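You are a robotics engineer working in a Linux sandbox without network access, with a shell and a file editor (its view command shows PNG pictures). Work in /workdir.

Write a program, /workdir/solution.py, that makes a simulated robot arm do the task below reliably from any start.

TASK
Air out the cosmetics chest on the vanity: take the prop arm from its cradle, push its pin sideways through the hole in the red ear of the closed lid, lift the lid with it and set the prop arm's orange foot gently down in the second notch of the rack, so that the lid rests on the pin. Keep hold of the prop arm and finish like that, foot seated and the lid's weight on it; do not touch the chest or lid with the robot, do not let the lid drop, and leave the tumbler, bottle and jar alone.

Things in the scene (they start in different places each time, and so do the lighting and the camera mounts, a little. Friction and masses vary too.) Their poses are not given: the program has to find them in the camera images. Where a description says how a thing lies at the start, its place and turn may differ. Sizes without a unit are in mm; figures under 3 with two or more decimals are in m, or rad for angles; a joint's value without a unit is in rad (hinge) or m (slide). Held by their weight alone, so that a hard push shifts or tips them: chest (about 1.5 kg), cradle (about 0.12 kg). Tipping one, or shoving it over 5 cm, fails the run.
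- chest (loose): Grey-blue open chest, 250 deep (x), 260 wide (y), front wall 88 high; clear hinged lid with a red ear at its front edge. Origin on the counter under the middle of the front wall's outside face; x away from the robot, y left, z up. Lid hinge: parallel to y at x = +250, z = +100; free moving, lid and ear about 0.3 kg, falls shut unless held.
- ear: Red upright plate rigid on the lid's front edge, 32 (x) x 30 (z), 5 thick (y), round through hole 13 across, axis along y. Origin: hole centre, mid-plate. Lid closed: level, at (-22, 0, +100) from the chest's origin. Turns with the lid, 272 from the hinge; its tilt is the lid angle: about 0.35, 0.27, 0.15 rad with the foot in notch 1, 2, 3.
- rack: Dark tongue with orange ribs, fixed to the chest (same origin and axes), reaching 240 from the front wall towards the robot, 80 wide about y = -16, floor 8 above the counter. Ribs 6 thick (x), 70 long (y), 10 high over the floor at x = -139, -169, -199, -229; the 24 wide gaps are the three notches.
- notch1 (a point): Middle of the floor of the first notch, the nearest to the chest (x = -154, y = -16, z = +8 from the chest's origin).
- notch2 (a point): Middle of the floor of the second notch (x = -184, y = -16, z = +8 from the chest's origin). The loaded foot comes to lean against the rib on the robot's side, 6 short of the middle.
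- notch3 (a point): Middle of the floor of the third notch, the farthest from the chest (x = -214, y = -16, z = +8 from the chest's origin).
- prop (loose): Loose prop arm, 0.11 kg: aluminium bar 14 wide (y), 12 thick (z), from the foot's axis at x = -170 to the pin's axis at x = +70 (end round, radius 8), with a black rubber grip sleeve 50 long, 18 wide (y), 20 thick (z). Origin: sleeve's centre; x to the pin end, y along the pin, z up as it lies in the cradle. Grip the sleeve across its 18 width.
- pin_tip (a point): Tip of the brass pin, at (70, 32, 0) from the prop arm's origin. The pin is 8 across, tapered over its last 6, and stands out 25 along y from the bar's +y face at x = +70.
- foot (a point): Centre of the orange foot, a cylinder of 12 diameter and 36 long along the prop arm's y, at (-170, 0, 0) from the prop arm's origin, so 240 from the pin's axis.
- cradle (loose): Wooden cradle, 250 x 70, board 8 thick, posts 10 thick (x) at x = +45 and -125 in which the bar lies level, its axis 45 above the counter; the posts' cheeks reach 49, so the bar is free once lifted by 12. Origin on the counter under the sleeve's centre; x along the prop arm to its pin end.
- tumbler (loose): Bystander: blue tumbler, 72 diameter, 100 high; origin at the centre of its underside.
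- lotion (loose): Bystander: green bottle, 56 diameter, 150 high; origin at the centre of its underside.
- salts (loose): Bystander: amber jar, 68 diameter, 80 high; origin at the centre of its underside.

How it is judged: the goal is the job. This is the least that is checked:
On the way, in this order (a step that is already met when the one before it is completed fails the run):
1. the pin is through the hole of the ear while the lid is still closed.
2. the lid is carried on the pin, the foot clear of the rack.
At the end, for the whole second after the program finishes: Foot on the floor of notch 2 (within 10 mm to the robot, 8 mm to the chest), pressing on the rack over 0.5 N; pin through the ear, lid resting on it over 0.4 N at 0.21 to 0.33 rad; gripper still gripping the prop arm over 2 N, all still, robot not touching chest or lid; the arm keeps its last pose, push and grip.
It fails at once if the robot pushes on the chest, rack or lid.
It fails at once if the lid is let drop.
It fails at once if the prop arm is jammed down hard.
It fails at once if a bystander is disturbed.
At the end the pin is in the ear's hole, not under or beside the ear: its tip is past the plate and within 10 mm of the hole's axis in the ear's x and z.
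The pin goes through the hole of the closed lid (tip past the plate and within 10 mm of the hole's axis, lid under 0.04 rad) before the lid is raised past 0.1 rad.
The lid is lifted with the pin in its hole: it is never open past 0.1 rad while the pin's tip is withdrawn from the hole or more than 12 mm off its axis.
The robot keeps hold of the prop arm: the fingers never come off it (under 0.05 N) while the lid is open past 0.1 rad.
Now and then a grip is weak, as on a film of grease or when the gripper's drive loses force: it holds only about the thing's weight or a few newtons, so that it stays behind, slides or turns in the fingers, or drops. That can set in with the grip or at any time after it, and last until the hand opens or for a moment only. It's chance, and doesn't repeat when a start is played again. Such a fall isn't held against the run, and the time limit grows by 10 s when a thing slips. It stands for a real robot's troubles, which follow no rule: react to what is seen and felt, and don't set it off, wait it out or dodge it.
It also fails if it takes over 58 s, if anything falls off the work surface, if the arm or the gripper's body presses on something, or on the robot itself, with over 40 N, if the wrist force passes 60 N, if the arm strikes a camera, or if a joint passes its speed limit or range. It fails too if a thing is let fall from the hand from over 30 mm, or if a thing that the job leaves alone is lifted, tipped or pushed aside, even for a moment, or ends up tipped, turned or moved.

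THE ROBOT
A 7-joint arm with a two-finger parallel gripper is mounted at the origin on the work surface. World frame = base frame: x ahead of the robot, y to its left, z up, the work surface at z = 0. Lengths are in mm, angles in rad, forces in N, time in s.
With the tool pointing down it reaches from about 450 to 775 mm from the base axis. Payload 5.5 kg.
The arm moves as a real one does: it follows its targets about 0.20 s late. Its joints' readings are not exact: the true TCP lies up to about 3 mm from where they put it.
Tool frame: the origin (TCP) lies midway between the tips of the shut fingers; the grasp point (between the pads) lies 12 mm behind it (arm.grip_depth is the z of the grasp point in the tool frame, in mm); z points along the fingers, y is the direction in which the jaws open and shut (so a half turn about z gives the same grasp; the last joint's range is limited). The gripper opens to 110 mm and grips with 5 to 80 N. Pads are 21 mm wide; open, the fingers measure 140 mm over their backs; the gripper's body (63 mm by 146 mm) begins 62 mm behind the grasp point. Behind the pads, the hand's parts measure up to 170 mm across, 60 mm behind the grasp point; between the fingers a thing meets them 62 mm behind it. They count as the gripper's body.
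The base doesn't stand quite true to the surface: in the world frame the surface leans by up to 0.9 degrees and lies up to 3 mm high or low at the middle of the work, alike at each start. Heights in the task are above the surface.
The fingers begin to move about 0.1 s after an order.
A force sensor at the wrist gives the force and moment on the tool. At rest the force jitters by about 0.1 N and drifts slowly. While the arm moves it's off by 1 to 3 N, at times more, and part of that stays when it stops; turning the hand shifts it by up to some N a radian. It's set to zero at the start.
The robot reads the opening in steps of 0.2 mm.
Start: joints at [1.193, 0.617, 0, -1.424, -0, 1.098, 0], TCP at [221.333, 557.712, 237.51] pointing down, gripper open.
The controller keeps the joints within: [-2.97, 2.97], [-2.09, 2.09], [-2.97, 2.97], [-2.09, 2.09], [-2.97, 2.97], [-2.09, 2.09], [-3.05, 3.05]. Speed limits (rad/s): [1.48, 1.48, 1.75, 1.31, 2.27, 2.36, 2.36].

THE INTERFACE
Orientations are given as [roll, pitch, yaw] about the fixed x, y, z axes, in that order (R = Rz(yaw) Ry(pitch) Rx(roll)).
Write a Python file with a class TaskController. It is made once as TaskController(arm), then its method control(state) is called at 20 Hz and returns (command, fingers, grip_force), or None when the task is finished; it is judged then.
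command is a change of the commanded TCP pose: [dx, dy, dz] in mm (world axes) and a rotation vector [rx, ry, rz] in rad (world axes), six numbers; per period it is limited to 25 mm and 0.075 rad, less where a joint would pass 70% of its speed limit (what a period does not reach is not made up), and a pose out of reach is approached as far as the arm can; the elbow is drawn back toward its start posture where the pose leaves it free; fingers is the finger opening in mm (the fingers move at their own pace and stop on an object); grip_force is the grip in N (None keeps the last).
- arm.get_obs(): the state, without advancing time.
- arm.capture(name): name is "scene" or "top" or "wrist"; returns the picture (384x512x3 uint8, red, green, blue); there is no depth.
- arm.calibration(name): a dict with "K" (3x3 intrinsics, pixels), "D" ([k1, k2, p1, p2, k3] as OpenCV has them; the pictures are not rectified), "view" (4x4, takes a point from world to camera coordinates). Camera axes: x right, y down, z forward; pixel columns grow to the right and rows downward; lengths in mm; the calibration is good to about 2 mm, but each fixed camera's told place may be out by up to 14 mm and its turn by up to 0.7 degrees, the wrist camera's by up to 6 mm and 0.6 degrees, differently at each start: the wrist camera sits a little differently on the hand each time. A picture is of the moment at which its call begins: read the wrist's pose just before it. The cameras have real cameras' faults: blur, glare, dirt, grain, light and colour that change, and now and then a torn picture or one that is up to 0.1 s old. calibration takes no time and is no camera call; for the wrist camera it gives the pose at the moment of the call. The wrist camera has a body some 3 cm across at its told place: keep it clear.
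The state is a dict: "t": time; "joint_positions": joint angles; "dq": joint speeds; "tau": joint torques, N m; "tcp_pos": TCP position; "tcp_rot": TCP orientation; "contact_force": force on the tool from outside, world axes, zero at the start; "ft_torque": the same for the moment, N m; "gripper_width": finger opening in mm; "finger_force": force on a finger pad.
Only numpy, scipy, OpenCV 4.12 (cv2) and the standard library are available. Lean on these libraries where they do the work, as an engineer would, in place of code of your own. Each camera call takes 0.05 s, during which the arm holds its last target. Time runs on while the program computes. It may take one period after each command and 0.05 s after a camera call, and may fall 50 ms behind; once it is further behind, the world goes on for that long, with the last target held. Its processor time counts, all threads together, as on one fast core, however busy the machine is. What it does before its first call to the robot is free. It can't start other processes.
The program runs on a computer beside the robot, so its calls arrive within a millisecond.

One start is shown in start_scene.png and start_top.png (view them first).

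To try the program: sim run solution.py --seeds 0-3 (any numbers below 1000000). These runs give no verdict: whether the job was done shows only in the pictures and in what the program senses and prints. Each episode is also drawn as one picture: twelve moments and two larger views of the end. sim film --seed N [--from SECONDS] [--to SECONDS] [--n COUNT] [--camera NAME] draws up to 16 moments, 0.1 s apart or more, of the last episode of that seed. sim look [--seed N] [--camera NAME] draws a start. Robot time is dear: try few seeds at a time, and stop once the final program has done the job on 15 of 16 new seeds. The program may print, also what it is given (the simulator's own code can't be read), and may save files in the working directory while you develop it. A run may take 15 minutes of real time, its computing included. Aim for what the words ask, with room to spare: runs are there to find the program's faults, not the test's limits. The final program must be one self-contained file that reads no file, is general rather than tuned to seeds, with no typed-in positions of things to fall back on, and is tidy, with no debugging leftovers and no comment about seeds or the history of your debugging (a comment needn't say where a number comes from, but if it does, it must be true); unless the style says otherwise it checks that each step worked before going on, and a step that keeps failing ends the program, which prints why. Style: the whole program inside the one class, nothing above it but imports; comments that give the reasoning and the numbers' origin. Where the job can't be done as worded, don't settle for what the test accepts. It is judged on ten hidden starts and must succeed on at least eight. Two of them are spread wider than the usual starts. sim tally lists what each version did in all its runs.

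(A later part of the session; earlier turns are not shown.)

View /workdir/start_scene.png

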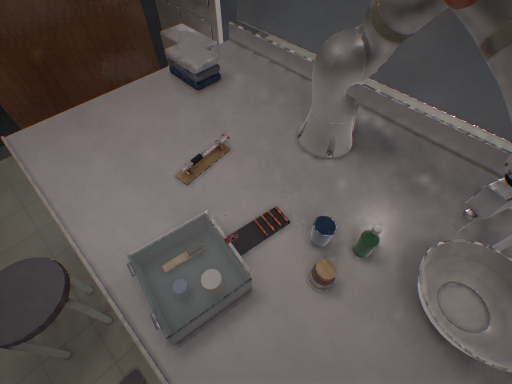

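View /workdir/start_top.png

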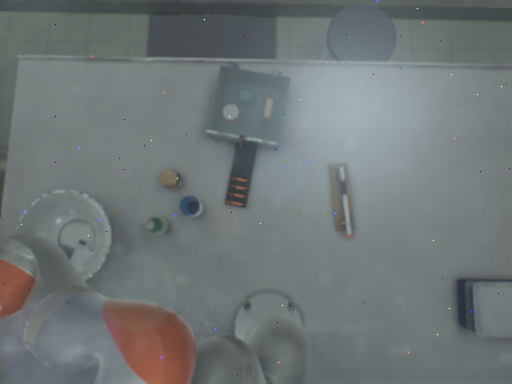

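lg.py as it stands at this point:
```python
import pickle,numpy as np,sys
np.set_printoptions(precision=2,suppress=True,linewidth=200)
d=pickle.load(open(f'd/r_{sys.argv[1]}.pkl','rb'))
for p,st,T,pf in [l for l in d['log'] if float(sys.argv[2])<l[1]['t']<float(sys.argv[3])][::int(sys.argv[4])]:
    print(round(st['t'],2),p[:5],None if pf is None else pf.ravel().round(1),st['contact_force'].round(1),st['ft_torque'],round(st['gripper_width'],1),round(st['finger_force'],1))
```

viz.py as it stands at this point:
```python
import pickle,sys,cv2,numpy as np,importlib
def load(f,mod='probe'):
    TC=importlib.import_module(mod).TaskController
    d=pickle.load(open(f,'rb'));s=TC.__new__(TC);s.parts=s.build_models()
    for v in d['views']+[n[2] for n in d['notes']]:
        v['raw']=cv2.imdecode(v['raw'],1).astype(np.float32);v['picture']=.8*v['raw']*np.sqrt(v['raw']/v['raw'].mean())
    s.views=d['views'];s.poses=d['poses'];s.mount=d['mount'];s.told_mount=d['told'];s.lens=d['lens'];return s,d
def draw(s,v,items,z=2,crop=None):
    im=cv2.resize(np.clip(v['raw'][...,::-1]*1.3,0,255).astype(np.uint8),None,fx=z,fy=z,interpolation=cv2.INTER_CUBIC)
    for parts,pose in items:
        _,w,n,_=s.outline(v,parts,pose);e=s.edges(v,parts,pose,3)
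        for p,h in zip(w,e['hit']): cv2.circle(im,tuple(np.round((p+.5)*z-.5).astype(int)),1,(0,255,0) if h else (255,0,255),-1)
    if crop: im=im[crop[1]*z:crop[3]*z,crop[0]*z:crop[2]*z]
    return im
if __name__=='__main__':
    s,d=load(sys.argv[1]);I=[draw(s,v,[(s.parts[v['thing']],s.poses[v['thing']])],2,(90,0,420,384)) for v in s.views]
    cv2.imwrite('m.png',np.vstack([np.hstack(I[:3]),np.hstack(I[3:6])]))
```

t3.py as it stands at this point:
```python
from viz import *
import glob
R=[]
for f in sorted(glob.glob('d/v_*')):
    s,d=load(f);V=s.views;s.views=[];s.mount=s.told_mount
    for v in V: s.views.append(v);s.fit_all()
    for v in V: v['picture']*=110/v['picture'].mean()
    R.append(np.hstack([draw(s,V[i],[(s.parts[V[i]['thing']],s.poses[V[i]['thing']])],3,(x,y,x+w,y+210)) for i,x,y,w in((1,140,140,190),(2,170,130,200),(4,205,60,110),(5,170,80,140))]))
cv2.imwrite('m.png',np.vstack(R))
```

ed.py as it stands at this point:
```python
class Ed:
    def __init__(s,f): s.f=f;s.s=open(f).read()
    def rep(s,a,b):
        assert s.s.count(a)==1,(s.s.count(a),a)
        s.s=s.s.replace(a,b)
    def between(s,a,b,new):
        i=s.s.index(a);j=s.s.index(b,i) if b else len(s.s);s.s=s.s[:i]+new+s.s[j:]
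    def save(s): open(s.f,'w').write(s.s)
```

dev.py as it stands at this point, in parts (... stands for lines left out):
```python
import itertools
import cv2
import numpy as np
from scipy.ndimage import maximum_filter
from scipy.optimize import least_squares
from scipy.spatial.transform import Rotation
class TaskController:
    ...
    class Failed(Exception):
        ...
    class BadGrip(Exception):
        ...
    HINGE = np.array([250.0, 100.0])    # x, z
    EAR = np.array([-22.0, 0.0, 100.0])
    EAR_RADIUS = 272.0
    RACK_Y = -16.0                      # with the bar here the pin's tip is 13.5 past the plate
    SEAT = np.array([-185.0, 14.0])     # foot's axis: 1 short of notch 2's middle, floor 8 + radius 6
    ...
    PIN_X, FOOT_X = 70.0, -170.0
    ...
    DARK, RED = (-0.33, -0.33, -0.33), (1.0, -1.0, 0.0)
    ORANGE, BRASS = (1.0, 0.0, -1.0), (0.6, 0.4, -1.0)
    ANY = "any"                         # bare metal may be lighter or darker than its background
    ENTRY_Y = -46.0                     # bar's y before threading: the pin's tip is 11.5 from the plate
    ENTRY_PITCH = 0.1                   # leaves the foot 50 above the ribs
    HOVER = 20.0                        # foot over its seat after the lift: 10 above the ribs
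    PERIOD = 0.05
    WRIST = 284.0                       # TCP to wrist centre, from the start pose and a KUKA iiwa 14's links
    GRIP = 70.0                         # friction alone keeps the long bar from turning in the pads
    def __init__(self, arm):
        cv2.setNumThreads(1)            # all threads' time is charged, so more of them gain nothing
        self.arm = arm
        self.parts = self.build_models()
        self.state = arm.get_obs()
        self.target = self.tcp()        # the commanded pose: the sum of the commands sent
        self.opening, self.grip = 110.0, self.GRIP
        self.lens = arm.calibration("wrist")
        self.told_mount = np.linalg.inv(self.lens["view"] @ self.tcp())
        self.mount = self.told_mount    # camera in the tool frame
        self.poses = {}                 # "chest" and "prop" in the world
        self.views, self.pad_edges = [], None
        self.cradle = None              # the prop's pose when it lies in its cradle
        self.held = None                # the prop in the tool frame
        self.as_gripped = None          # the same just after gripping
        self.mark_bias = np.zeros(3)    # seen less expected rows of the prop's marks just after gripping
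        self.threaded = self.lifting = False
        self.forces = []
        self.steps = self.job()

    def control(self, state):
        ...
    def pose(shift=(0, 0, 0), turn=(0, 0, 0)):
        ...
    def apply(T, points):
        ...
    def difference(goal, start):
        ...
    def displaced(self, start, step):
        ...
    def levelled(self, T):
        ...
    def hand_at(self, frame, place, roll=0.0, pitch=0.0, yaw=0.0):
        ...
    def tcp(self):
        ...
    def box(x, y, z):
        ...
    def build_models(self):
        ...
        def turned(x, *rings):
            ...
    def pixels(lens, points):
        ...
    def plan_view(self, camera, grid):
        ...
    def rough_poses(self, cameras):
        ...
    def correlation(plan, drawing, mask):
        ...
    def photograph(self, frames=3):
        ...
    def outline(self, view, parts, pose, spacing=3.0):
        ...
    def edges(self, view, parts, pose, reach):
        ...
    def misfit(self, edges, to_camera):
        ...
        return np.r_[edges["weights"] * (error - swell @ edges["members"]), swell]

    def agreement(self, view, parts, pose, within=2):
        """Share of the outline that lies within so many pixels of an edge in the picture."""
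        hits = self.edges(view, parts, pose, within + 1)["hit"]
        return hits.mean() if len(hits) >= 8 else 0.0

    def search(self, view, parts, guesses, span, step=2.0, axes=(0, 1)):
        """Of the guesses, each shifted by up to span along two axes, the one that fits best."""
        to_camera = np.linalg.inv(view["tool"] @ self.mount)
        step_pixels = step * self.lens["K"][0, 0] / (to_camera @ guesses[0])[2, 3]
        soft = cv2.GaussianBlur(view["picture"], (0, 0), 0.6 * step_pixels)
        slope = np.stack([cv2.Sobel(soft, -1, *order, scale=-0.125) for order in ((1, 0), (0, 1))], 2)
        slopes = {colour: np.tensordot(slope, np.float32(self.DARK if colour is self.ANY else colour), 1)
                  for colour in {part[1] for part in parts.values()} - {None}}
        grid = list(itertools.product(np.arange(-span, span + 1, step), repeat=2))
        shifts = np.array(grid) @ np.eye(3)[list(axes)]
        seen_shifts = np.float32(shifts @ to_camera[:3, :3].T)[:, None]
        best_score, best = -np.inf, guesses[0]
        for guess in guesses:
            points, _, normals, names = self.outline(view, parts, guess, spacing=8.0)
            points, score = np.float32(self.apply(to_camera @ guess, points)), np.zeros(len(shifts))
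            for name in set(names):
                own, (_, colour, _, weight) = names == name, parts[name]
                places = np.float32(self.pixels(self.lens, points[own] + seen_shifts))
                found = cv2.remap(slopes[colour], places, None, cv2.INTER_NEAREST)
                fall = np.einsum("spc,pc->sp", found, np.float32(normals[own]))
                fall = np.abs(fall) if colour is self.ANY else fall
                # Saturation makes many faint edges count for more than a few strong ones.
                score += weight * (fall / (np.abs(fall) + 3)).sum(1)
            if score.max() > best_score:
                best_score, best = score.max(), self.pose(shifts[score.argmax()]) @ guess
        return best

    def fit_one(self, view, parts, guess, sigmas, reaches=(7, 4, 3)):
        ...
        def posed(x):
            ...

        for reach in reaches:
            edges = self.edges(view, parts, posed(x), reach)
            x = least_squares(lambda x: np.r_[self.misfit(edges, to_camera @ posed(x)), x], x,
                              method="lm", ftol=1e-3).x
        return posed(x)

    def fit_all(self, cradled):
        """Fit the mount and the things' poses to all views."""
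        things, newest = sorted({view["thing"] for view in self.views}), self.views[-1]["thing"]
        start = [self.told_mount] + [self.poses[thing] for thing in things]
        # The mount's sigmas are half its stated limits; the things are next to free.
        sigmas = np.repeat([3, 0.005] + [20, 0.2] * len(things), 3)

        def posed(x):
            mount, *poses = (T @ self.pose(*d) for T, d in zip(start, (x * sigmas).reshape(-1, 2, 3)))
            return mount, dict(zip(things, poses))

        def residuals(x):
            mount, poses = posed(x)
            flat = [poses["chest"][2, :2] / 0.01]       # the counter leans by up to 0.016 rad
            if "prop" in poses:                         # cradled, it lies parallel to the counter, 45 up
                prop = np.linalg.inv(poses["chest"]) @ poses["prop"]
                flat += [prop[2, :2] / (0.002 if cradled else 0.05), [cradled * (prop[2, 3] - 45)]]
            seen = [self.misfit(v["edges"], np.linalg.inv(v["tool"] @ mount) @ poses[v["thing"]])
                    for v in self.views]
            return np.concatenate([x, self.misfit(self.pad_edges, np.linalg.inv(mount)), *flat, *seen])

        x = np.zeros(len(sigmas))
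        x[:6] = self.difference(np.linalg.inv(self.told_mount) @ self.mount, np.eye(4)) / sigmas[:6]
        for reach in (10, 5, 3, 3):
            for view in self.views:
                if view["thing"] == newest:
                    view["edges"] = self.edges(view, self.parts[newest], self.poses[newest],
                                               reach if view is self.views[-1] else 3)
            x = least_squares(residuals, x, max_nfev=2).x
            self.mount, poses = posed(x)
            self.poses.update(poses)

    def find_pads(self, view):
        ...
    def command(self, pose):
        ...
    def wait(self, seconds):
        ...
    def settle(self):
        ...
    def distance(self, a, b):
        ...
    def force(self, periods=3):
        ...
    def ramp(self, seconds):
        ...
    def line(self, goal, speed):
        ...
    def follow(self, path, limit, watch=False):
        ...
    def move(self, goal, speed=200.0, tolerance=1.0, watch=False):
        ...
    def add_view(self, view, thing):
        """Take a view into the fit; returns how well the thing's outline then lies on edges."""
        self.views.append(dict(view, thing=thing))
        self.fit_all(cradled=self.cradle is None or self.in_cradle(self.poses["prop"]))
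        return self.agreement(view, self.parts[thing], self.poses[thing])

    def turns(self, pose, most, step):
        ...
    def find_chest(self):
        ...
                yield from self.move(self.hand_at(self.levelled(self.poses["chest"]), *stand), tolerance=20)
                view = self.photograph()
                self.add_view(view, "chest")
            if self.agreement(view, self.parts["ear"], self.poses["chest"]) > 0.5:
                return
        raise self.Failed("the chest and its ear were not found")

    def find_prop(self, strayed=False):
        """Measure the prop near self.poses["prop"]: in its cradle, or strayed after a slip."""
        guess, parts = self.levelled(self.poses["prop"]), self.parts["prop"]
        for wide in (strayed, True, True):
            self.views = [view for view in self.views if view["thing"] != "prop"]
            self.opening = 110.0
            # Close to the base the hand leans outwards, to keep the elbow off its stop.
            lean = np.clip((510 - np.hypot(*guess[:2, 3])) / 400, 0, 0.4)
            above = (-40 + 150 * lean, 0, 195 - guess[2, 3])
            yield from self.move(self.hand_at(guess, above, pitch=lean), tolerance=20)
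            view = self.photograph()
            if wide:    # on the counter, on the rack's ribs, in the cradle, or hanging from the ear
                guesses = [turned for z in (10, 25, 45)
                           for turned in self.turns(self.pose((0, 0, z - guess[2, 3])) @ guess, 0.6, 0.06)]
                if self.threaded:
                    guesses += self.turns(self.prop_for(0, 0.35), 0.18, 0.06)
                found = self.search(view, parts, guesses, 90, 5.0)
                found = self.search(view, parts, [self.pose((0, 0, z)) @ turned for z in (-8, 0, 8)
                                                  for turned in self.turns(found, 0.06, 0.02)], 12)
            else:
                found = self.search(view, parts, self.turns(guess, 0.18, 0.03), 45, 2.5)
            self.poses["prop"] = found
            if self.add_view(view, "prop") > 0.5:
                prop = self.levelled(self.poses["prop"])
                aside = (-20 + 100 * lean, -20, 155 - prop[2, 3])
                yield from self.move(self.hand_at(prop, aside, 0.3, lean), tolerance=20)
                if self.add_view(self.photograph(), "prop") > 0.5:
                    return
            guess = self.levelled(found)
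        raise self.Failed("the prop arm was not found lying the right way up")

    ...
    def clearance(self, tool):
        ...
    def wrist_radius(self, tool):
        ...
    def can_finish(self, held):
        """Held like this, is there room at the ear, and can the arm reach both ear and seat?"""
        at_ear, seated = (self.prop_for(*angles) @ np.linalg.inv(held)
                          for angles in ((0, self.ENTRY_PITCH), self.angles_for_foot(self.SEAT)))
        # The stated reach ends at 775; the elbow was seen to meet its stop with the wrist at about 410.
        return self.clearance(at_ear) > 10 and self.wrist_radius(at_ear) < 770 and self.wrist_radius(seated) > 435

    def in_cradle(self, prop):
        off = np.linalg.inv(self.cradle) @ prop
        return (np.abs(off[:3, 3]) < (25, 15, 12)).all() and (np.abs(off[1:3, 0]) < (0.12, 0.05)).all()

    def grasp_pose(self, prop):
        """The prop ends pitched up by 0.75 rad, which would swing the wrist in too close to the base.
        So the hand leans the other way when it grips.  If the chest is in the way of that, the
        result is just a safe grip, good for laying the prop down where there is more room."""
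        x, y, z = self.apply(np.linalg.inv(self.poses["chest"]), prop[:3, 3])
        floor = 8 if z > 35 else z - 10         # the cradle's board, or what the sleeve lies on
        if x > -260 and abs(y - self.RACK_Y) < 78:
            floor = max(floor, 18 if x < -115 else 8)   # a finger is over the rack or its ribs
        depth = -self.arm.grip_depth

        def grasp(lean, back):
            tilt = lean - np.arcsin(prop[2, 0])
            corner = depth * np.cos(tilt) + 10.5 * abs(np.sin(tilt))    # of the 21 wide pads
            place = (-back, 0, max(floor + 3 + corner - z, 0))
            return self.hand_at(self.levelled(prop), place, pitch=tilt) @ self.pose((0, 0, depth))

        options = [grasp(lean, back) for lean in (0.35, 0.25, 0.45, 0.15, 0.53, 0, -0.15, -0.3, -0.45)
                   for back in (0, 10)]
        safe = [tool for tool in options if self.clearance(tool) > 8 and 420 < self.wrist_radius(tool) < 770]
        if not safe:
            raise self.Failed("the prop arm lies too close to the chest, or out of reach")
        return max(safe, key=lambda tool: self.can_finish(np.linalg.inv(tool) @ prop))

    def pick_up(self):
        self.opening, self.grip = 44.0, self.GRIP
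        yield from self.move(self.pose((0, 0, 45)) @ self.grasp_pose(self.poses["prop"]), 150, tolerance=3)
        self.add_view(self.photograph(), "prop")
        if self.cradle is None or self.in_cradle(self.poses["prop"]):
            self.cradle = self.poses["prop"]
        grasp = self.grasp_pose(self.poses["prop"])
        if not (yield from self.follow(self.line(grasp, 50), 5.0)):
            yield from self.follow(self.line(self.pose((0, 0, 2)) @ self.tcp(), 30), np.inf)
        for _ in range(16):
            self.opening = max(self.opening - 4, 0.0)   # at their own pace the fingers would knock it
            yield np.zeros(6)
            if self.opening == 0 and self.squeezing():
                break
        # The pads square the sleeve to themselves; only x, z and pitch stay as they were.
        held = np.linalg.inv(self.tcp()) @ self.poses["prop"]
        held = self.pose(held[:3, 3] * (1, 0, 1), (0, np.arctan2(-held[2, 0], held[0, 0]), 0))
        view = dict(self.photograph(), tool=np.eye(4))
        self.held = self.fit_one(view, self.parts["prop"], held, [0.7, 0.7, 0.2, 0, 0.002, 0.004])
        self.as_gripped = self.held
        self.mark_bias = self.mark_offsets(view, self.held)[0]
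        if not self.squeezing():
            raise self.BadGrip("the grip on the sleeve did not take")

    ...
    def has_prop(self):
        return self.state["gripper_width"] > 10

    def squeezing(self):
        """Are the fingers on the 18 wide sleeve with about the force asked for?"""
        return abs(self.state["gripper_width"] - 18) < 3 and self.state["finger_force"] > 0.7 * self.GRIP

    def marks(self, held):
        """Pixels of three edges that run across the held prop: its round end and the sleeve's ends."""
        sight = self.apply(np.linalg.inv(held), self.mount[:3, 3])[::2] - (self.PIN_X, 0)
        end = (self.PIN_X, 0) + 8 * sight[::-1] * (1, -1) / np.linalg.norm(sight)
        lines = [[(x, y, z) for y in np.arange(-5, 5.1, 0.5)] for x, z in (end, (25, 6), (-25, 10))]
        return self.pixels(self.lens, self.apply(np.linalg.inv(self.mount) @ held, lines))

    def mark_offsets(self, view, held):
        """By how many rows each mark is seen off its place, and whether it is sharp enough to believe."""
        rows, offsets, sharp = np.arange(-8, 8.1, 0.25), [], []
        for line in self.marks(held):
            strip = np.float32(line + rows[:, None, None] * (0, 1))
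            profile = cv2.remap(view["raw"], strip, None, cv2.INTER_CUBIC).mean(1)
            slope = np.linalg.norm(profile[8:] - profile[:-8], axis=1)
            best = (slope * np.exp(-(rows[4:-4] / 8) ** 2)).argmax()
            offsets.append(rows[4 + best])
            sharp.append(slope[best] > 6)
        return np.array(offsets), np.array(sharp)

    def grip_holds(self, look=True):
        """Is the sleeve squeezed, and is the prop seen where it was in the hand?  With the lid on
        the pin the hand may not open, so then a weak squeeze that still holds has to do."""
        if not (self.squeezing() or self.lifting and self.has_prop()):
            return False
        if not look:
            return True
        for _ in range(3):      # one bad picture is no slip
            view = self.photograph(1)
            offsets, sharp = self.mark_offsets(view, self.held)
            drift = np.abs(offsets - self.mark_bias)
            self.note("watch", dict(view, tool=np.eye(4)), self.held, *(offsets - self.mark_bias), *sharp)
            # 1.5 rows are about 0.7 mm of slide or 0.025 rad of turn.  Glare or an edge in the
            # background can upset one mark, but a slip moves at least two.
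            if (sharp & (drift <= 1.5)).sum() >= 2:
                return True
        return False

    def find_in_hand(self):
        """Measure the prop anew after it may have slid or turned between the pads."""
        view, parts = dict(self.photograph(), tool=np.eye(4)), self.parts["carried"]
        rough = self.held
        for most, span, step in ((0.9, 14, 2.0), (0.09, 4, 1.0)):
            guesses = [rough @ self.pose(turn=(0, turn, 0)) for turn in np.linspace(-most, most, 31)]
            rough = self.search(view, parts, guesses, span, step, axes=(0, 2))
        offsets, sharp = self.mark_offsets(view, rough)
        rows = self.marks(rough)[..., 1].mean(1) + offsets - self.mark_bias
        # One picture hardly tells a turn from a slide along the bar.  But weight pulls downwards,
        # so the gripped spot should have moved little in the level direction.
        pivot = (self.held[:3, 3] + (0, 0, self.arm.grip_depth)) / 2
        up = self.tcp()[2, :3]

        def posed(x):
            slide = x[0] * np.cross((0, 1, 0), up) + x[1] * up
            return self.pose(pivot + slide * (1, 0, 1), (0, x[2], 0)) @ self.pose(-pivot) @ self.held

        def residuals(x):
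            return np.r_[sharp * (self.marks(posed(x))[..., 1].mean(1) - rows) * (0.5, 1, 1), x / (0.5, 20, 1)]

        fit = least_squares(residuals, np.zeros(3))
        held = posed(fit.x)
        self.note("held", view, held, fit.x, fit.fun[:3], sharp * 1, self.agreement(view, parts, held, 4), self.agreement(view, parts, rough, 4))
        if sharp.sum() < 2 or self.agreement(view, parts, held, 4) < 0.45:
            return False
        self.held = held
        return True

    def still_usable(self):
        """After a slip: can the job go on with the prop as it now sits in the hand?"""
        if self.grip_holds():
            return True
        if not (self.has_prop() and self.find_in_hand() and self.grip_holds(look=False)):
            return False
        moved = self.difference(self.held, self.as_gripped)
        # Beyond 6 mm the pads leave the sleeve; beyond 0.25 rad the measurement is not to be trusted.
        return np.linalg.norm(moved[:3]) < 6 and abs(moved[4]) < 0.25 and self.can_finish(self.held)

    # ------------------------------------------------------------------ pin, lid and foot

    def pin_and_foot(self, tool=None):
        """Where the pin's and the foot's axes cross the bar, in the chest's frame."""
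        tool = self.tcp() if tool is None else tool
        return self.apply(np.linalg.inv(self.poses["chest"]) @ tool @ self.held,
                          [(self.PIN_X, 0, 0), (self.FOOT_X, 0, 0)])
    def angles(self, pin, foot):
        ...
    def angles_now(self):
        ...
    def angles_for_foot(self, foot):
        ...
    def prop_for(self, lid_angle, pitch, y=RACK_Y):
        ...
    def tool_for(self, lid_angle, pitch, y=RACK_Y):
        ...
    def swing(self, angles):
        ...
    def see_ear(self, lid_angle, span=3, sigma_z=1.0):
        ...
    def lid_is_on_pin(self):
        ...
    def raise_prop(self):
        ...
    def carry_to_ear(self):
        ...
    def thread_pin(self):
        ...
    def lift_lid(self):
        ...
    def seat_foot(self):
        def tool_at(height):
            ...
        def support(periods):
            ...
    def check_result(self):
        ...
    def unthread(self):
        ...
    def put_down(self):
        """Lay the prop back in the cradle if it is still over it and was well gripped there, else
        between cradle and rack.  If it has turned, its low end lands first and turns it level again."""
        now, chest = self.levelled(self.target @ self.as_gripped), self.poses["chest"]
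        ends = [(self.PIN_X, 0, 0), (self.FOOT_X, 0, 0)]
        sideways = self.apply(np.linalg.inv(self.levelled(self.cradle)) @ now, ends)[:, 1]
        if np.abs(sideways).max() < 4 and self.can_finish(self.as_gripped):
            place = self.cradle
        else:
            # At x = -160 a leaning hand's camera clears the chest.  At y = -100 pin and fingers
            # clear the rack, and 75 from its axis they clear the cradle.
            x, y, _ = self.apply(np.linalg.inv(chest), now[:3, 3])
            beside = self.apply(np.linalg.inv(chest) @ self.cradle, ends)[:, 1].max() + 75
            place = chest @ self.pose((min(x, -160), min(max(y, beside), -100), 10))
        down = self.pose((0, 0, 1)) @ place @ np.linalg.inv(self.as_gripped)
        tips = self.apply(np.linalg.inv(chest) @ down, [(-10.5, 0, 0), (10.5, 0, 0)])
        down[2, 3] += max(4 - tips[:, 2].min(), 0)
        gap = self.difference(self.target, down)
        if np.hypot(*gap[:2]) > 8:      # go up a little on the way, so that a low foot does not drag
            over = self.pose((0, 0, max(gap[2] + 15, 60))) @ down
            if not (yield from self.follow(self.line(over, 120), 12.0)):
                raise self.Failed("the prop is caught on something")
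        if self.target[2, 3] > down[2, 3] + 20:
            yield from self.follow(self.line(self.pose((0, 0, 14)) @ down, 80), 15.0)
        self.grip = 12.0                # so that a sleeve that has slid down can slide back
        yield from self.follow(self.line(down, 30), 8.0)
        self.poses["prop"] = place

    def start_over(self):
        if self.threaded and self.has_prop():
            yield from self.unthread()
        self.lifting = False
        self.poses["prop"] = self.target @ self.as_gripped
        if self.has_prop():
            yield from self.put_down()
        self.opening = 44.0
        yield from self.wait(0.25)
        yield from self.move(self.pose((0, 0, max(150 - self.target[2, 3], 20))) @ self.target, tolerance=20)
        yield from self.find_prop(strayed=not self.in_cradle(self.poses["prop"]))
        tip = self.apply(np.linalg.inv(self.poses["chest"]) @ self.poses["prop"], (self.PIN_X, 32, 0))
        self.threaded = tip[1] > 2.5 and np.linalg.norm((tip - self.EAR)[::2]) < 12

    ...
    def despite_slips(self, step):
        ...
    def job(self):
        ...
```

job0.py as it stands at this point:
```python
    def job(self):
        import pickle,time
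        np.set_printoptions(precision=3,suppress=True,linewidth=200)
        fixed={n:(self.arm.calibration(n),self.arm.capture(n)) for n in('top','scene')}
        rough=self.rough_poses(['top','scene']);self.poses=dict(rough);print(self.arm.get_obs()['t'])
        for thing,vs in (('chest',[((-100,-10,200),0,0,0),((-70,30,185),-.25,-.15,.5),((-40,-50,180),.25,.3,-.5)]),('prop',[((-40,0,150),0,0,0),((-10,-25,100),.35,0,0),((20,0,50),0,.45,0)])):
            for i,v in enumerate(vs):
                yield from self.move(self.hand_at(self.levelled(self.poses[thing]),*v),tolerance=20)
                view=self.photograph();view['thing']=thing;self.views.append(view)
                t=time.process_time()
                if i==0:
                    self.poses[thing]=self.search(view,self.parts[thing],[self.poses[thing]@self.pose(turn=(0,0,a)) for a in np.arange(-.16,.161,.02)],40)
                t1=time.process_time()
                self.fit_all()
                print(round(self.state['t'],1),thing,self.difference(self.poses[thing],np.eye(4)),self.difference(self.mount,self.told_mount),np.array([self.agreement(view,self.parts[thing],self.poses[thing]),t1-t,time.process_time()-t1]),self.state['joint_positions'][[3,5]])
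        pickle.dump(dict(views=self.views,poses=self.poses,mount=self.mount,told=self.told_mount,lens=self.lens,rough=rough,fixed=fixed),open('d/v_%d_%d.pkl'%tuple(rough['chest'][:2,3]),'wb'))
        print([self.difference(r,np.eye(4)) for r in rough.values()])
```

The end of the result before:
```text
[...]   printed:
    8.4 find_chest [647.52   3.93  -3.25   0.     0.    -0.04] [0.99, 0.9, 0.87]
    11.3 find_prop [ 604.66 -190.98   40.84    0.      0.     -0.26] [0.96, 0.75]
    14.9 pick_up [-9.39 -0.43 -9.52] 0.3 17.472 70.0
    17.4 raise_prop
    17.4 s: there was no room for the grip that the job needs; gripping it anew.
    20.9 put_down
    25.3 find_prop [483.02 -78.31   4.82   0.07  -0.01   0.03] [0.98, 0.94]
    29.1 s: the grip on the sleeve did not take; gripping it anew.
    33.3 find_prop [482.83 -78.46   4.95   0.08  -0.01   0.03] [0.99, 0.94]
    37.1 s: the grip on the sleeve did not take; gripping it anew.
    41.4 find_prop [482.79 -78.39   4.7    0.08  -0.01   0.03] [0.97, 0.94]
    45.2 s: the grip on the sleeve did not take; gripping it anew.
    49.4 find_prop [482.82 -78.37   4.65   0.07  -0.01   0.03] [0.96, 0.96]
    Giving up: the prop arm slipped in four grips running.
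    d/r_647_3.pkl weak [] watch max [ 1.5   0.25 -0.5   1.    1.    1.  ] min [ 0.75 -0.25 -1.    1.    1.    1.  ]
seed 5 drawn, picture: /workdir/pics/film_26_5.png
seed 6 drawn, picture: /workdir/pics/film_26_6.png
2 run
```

```bash
cd /workdir; python3 lg.py 647_3 27.5 29.5 2; cat > t3.py <<'E'
from viz import *
np.set_printoptions(precision=2,suppress=True,linewidth=200)
s,d=load('d/r_655_0.pkl');N=[n for n in d['notes'] if n[0] in('watch','held')]
print([(round(n[1],1),*map(float,n[5])) for n in N if n[0]=='watch'])
i=[k for k,n in enumerate(N) if n[0]=='held'][0]
A=np.hstack([draw(s,n[2],[(s.parts['prop'],N[0][3])],3,(180,70,310,360)) for n in (N[0],N[i-7],N[i-6],N[i],N[-1])])
s,d=load('d/r_647_3.pkl')
print((np.linalg.inv(s.poses['chest'])@s.poses['prop']))
B=np.hstack([draw(s,v,[(s.parts['prop'],s.poses['prop'])],2,(90,0,415,384)) for v in s.views[-2:]+s.views[-1:]])
cv2.imwrite('m.png',np.vstack([A,B]))
E
python3 t3.py
```

View /workdir/m.png

```text
27.52 pick_ [ -97.1  -84.7   15.6 -289.8  -98.6  158. ] [-0.  -0.7 -0.3] [-0.01 -0.49 -0.02] 44.0 0.0
27.62 pick_ [ -96.9  -84.8    9.  -289.9  -98.8  151. ] [ 0.7 -1.  -0.4] [-0.02 -0.49 -0.03] 44.0 0.0
27.73 pick_ [ -96.7  -84.8    2.6 -290.   -98.9  144.2] [-0.2 -1.1 -0.7] [-0.02 -0.49 -0.03] 44.0 0.0
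27.82 pick_ [ -96.5  -84.9   -2.9 -290.   -99.   138.3] [ 0.3 -0.9 -0.6] [-0.02 -0.48 -0.02] 44.0 0.0
27.93 pick_ [ -96.4  -85.    -7.  -290.1  -99.1  134. ] [ 0.5 -1.4 -1. ] [-0.01 -0.49 -0.03] 44.0 0.0
28.02 pick_ [ -96.4  -85.    -9.2 -290.2  -99.1  131.7] [ 0.8 -1.  -0.7] [-0.02 -0.49 -0.03] 44.0 0.0
28.12 pick_ [ -96.3  -85.   -10.1 -290.2  -99.1  130.7] [ 0.3 -1.  -0.3] [-0.03 -0.49 -0.03] 44.0 0.0
28.23 pick_ [ -96.3  -85.   -10.4 -290.2  -99.1  130.4] [ 0.5 -1.  -0.2] [-0.01 -0.48 -0.02] 44.0 0.0
28.32 pick_ [ -96.3  -85.   -10.5 -290.2  -99.1  130.2] [ 0.6 -1.  -0.1] [-0.01 -0.49 -0.03] 44.0 0.0
28.43 pick_ [ -96.3  -85.   -10.5 -290.2  -99.1  130.2] [ 0.5 -0.8 -0.3] [-0.02 -0.48 -0.02] 41.5 0.0
28.52 pick_ [ -96.3  -85.   -10.6 -290.2  -99.1  130.2] [ 0.5 -0.9 -0.2] [-0.01 -0.49 -0.03] 34.2 0.0
28.62 pick_ [ -96.3  -85.   -10.6 -290.2  -99.1  130.2] [ 0.4 -1.  -0.3] [-0.02 -0.48 -0.03] 26.2 0.0
28.73 pick_ [ -96.3  -85.   -10.6 -290.2  -99.1  130.2] [ 0.5 -1.  -0.2] [-0.01 -0.48 -0.02] 18.3 0.0
28.82 pick_ [ -96.3  -85.   -10.6 -290.2  -99.1  130.2] [ 0.5 -1.  -0.2] [-0.02 -0.48 -0.02] 10.1 0.0
28.93 pick_ [ -96.3  -85.   -10.6 -290.2  -99.1  130.2] [ 0.5 -1.  -0.3] [-0.03 -0.48 -0.02] 2.2 0.0
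29.02 pick_ [ -96.3  -85.   -10.6 -290.2  -99.1  130.2] [ 0.4 -0.9 -0.3] [-0.02 -0.48 -0.03] 0.5 0.0
29.27 pick_ [ -91.1  -84.1   11.2 -330.4 -102.2    5.6] [ 0.4 -1.  -0.2] [-0.02 -0.49 -0.03] 0.5 0.0
29.38 pick_ [ -91.1  -84.1   11.2 -330.4 -102.2    5.6] [ 0.4 -1.  -0.3] [-0.03 -0.47 -0.02] 9.5 0.0
29.48 pick_ [ -91.1  -84.1   11.2 -330.4 -102.2    5.6] [ 0.5 -1.  -0.3] [-0.03 -0.48 -0.02] 37.9 0.0
[(15.7, 0.0, 0.0, 7.0, 1.0, 1.0, 0.0), (16.0, -0.25, 0.25, -0.25, 1.0, 1.0, 0.0), (16.7, -0.25, 0.25, 5.75, 1.0, 1.0, 0.0), (17.1, 0.0, 0.25, 6.25, 1.0, 1.0, 0.0), (17.5, 0.0, 0.25, 1.75, 1.0, 1.0, 0.0), (17.8, -0.25, 0.25, 7.25, 1.0, 1.0, 0.0), (18.2, 0.25, 0.5, 6.25, 1.0, 1.0, 0.0), (18.5, 0.0, 0.25, 1.25, 1.0, 1.0, 0.0), (19.1, -0.5, 0.25, 3.25, 1.0, 1.0, 0.0), (19.6, -0.25, 0.5, 2.25, 1.0, 1.0, 0.0), (22.2, -0.25, 0.25, 3.25, 1.0, 1.0, 0.0), (22.5, -0.5, 0.25, 2.5, 1.0, 1.0, 0.0), (22.9, -0.75, 0.25, 4.75, 1.0, 1.0, 0.0), (23.6, -0.75, 0.25, 2.25, 1.0, 1.0, 0.0), (24.0, -0.75, 0.25, 2.0, 1.0, 1.0, 0.0), (24.3, -0.75, 0.25, 2.0, 1.0, 1.0, 0.0), (24.7, 0.0, 0.25, 4.0, 1.0, 1.0, 0.0), (25.0, -0.25, 0.25, 5.0, 1.0, 1.0, 1.0), (25.4, -5.0, 0.25, 4.25, 1.0, 1.0, 1.0), (25.4, -5.0, 0.25, 5.0, 1.0, 1.0, 1.0), (25.4, -4.5, 0.25, 6.0, 1.0, 1.0, 1.0), (25.9, -4.5, 0.25, 5.75, 1.0, 1.0, 1.0), (25.9, -4.25, 0.25, 6.0, 1.0, 1.0, 1.0), (25.9, -4.75, 0.25, 4.75, 1.0, 1.0, 1.0), (25.9, -3.0, 0.0, -1.75, 1.0, 1.0, 1.0), (25.9, -3.0, 0.0, -1.75, 1.0, 1.0, 1.0), (25.9, -3.0, 0.0, -1.75, 1.0, 1.0, 1.0), (25.9, -3.0, 0.0, -1.75, 1.0, 1.0, 1.0), (25.9, -3.0, 0.0, -1.75, 1.0, 1.0, 1.0), (25.9, -3.0, 0.0, -1.75, 1.0, 1.0, 1.0), (25.9, -2.0, 0.5, -0.75, 1.0, 1.0, 1.0), (27.2, 0.25, 0.5, -0.75, 1.0, 1.0, 1.0), (27.6, 1.0, 0.5, -0.75, 1.0, 1.0, 1.0)]
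[[   1.     -0.08   -0.01 -161.2 ]
 [   0.08    0.99   -0.07  -89.26]
 [   0.01    0.07    1.      8.1 ]
 [   0.      0.      0.      1.  ]]
```

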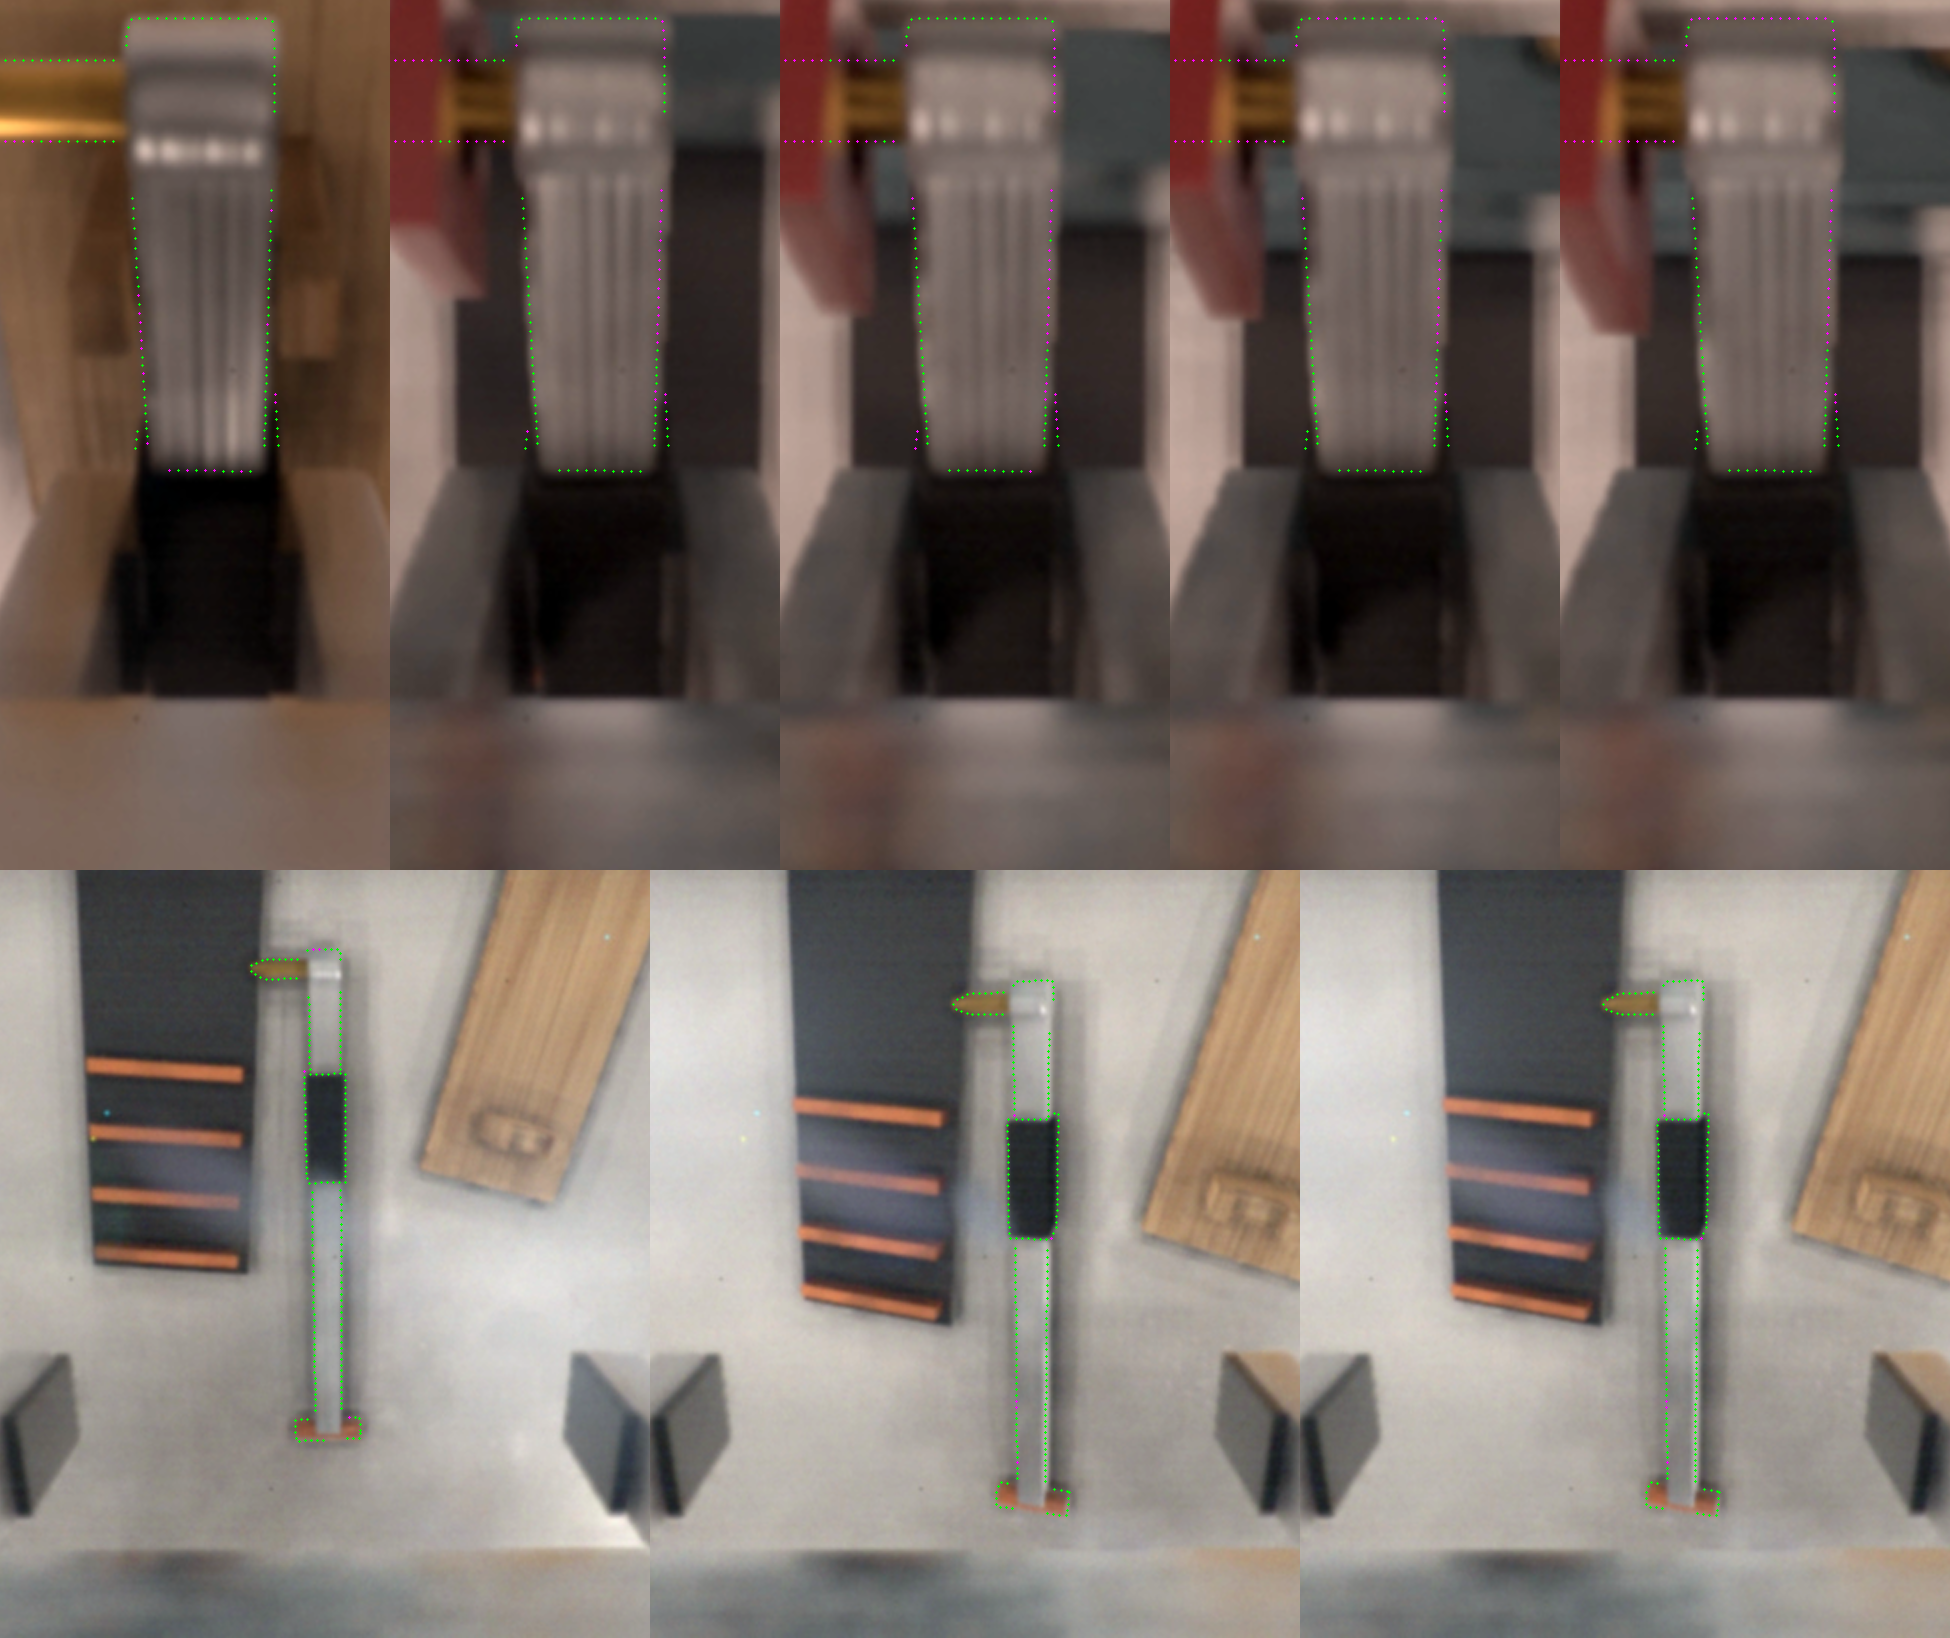

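```bash
cd /workdir; python3 - <<'E'
from viz import *
for f in ('655_0','647_3'):
  s,d=load(f'd/r_{f}.pkl');print(s.mount[:3,3],s.pixels(s.lens,s.apply(np.linalg.inv(s.mount),[(-18,0,-72),(-31.5,0,-88),(-40,0,-98),(-50,0,-110)]))[:,1], [np.abs(np.diff(v['raw'][280:,:].mean(2),axis=0)).mean(1).argmax()+280 for v in s.views[:3]])
from ed import Ed
e=Ed('dev.py')
e.rep("self.mark_bias = np.zeros(3)","self.mark_bias = np.zeros(2)")
e.between("    def marks(","    # ------------------------------------------------------------------ pin, lid",'''    def marks(self, held):
        """Pixels of the edges by which the held prop is watched: where the bar enters the sleeve,
        and the two sides of the part of the pin that the ear does not hide."""
        sight = self.apply(np.linalg.inv(held), self.mount[:3, 3])[::2] - (self.PIN_X, 0)
        dx, dz = 4 * sight[::-1] * (1, -1) / np.linalg.norm(sight)
        lines = [np.linspace((25, -5, 6), (25, 5, 6), 20)]
        lines += [np.linspace(*[(self.PIN_X + side * dx, y, side * dz) for y in (23, 26)], 20) for side in (1, -1)]
        return self.pixels(self.lens, self.apply(np.linalg.inv(self.mount) @ held, lines))

    def mark_offsets(self, view, held):
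        """By how many rows sleeve and pin are seen off their places, and how sharply."""
        rows = np.arange(-8, 8.1, 0.25)
        profiles = [cv2.remap(view["raw"], np.float32(line + rows[:, None, None] * (0, 1)), None,
                              cv2.INTER_CUBIC).mean(1) for line in self.marks(held)]
        sleeve, *sides = (profile[:-8] - profile[8:] for profile in profiles)
        # The sleeve is darker than the bar.  The pin's sides must show together, which one edge in
        # the background cannot mimic.
        slopes = np.array([sleeve.mean(1), np.sqrt(np.linalg.norm(sides, axis=2).prod(0) / 3)])
        return rows[4 + slopes.argmax(1)], slopes.max(1)

    def grip_holds(self, look=True):
        """Is the sleeve squeezed, and is the prop seen where it was in the hand?  With the lid on
        the pin the hand may not open, so then a weak squeeze that still holds has to do."""
        if not (self.squeezing() or self.lifting and self.has_prop()):
            return False
        if not look:
            return True
        for _ in range(3):      # one bad picture is no slip
            view = self.photograph(1)
            offsets, sharpness = self.mark_offsets(view, self.held)
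            sleeve, pin = np.where(sharpness > 2, np.abs(offsets - self.mark_bias), np.inf)
            self.note("watch", dict(view, tool=np.eye(4)), self.held, *(offsets - self.mark_bias), *sharpness)
            # A turn of 0.025 rad shifts the sleeve's edge by 1.5 rows and the pin by 2.4.  Glare on
            # the bar can shift the first alone.
            if sleeve <= 1.5 or (pin <= 1 and not 4 < sleeve < np.inf):
                return True
        return False

    def find_in_hand(self):
        """Measure how far the prop has turned between the pads.  Loads on so long a bar turn it
        well before they slide it; returns whether a turn alone explains both marks."""
        view = dict(self.photograph(), tool=np.eye(4))
        pivot = (self.as_gripped[:3, 3] * (0, 1, 1) + (0, 0, self.arm.grip_depth)) / 2

        def turned(angle):
            return self.pose(pivot, (0, angle, 0)) @ self.pose(-pivot) @ self.as_gripped

        guesses = [turned(angle) for angle in np.arange(-0.8, 1.0, 0.03)]
        angle = self.difference(self.search(view, self.parts["carried"], guesses, 0, 1.0), self.as_gripped)[4]
        for _ in range(2):
            offsets, sharpness = self.mark_offsets(view, turned(angle))
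            rates = (self.marks(turned(angle + 0.01)) - self.marks(turned(angle)))[:2, :, 1].mean(1) / 0.01
            change = rates @ (offsets - self.mark_bias) / (rates @ rates)
            angle += np.clip(change, -0.08, 0.08)
        self.held = turned(angle)
        misfit = np.abs(offsets - self.mark_bias - change * rates).max()
        self.note("held", view, self.held, angle, misfit, sharpness)
        return misfit < 1.2 and sharpness.min() > 2

    def still_usable(self):
        """After a slip: can the job go on with the prop as it now sits in the hand?"""
        if self.grip_holds():
            return True
        return (self.has_prop() and self.find_in_hand() and self.grip_holds() and self.can_finish(self.held)
                and abs(self.difference(self.held, self.as_gripped)[4]) < 0.25)

''')
e.rep("def search(self, view, parts, guesses, span, step=2.0, axes=(0, 1)):","def search(self, view, parts, guesses, span, step=2.0):")
e.rep("along two axes","in x and y")
e.rep("np.eye(3)[list(axes)]","np.eye(3)[:2]")
e.between("    def fit_all(","        things, newest",'''    def resting(self):
        """Height and pitch that the prop must have where it seems to lie, or None if not known."""
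        if self.cradle is None or self.in_cradle(self.poses["prop"]):
            return 45.0, 0.0
        prop = np.linalg.inv(self.poses["chest"]) @ self.poses["prop"]
        if (self.apply(prop, [(0, 0, -10), (self.FOOT_X, 0, -6)])[:, 2] < 4.5).all():
            return 10.7, 4 / 145    # on the counter, on its foot and the sleeve's rear edge
        return None

    def fit_all(self):
        """Fit the mount and the things' poses to all views."""
''')
e.between('            if "prop" in poses: ','            seen = [','''            if "prop" in poses:
                pitch, roll, _, height = (np.linalg.inv(poses["chest"]) @ poses["prop"])[2]
                flat.append([(pitch - rest[1]) / 0.002, roll / 0.002, height - rest[0]] if rest
                            else [pitch / 0.1, roll / 0.02])
''')
e.rep('''            x = least_squares(residuals, x, max_nfev=2).x
''','''            rest = self.resting()
            x = least_squares(residuals, x, max_nfev=2).x
''')
e.rep('self.fit_all(cradled=self.cradle is None or self.in_cradle(self.poses["prop"]))','self.fit_all()')
e.rep('''        if x > -260 and abs(y - self.RACK_Y) < 78:
            floor = max(floor, 18 if x < -115 else 8)   # a finger is over the rack or its ribs
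''','''        aside = abs(y - self.RACK_Y) - 32       # of the nearer finger's back from the rack's middle
        if x > -260 and aside < 40:
            floor = max(floor, 18 if x < -115 and aside < 35 else 8)    # over the ribs, or the rack
''')
e.rep('''        if not (yield from self.follow(self.line(grasp, 50), 5.0)):''','''        self.opening = 30.0
        if not (yield from self.follow(self.line(grasp, 50), 5.0)):''')
e.rep("for _ in range(16):","for _ in range(12):")
e.between('        """Held like this','    def in_cradle','''        """Held like this, are the pads well on the sleeve, is there room at the ear, and can the
        arm reach both ear and seat?"""
        at_ear, seated = (self.prop_for(*angles) @ np.linalg.inv(held)
                          for angles in ((0, self.ENTRY_PITCH), self.angles_for_foot(self.SEAT)))
        shallow = self.apply(np.linalg.inv(held), (0, 0, self.arm.grip_depth))[2]
        # The stated reach ends at 775; the elbow meets its stop with the wrist at about 410.
        return (shallow < 12 and self.clearance(at_ear) > 10
                and self.wrist_radius(at_ear) < 770 and self.wrist_radius(seated) > 430)

''')
e.rep('''            if not (yield from self.follow(self.line(over, 120), 12.0)):
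                raise self.Failed("the prop is caught on something")
''','''            yield from self.move(over, 100, tolerance=5)
''')
e.rep('''        if self.has_prop():
            yield from self.put_down()
''','''        dropped = not self.has_prop()
        if not dropped:
            yield from self.put_down()
''')
e.rep('self.find_prop(strayed=not self.in_cradle(self.poses["prop"]))','self.find_prop(dropped)')
e.rep('''strayed=False):
        """Measure the prop near self.poses["prop"]: in its cradle, or strayed after a slip."""''','''dropped=False):
        """Measure the prop near self.poses["prop"]; one that was dropped is sought more widely."""''')
e.rep("(strayed, True, True)","(dropped, True, True)")
e.save()
E
cat dev.py hook.py > probe.py; sim run probe.py --seeds 5-6
```

```text
[ -68.5    -2.93 -141.84] [310.19 301.36 292.04 274.18] [np.int64(301), np.int64(301), np.int64(302)]
[ -73.2    -2.78 -134.61] [346.25 349.17 351.88 359.76] [np.int64(339), np.int64(339), np.int64(339)]
seed 5: ran (29.4 s, 3.85 s of it while the program computed)
  peaks (forces smoothed over 0.04 s; joint_speed as a share of its limit): {'wrist_N': 1.22, 'joint_speed': 0.36}
  printed:
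    21.1 find_chest [654.62  -1.05  -2.97   0.     0.    -0.08] [1.0, 0.91, 0.94]
    Giving up: the prop arm was not found lying the right way up.
    d/r_654_-1.pkl weak [] watch max 0 min 0
seed 6: ran (21.44 s, 1.44 s of it while the program computed)
  peaks (forces smoothed over 0.04 s; joint_speed as a share of its limit): {'wrist_N': 1.69, 'joint_speed': 0.52}
  printed:
    8.5 find_chest [647.7    3.65  -3.2    0.     0.    -0.04] [0.99, 0.92, 0.89]
    11.4 find_prop [ 604.73 -191.08   40.79    0.      0.     -0.26] [0.95, 0.73]
    14.8 pick_up [-9.28 -0.49 -9.34] 0.3 17.472 70.0
    17.3 raise_prop
    17.3 s: there was no room for the grip that the job needs; gripping it anew.
    Giving up: the arm cannot reach [478. -88.  73.].
    d/r_648_4.pkl weak [] watch max [ 0.25 -2.25 40.62 17.05] min [ 0.25 -5.   34.97  4.97]
seed 5 drawn, picture: /workdir/pics/film_28_5.png
seed 6 drawn, picture: /workdir/pics/film_28_6.png
2 run
```

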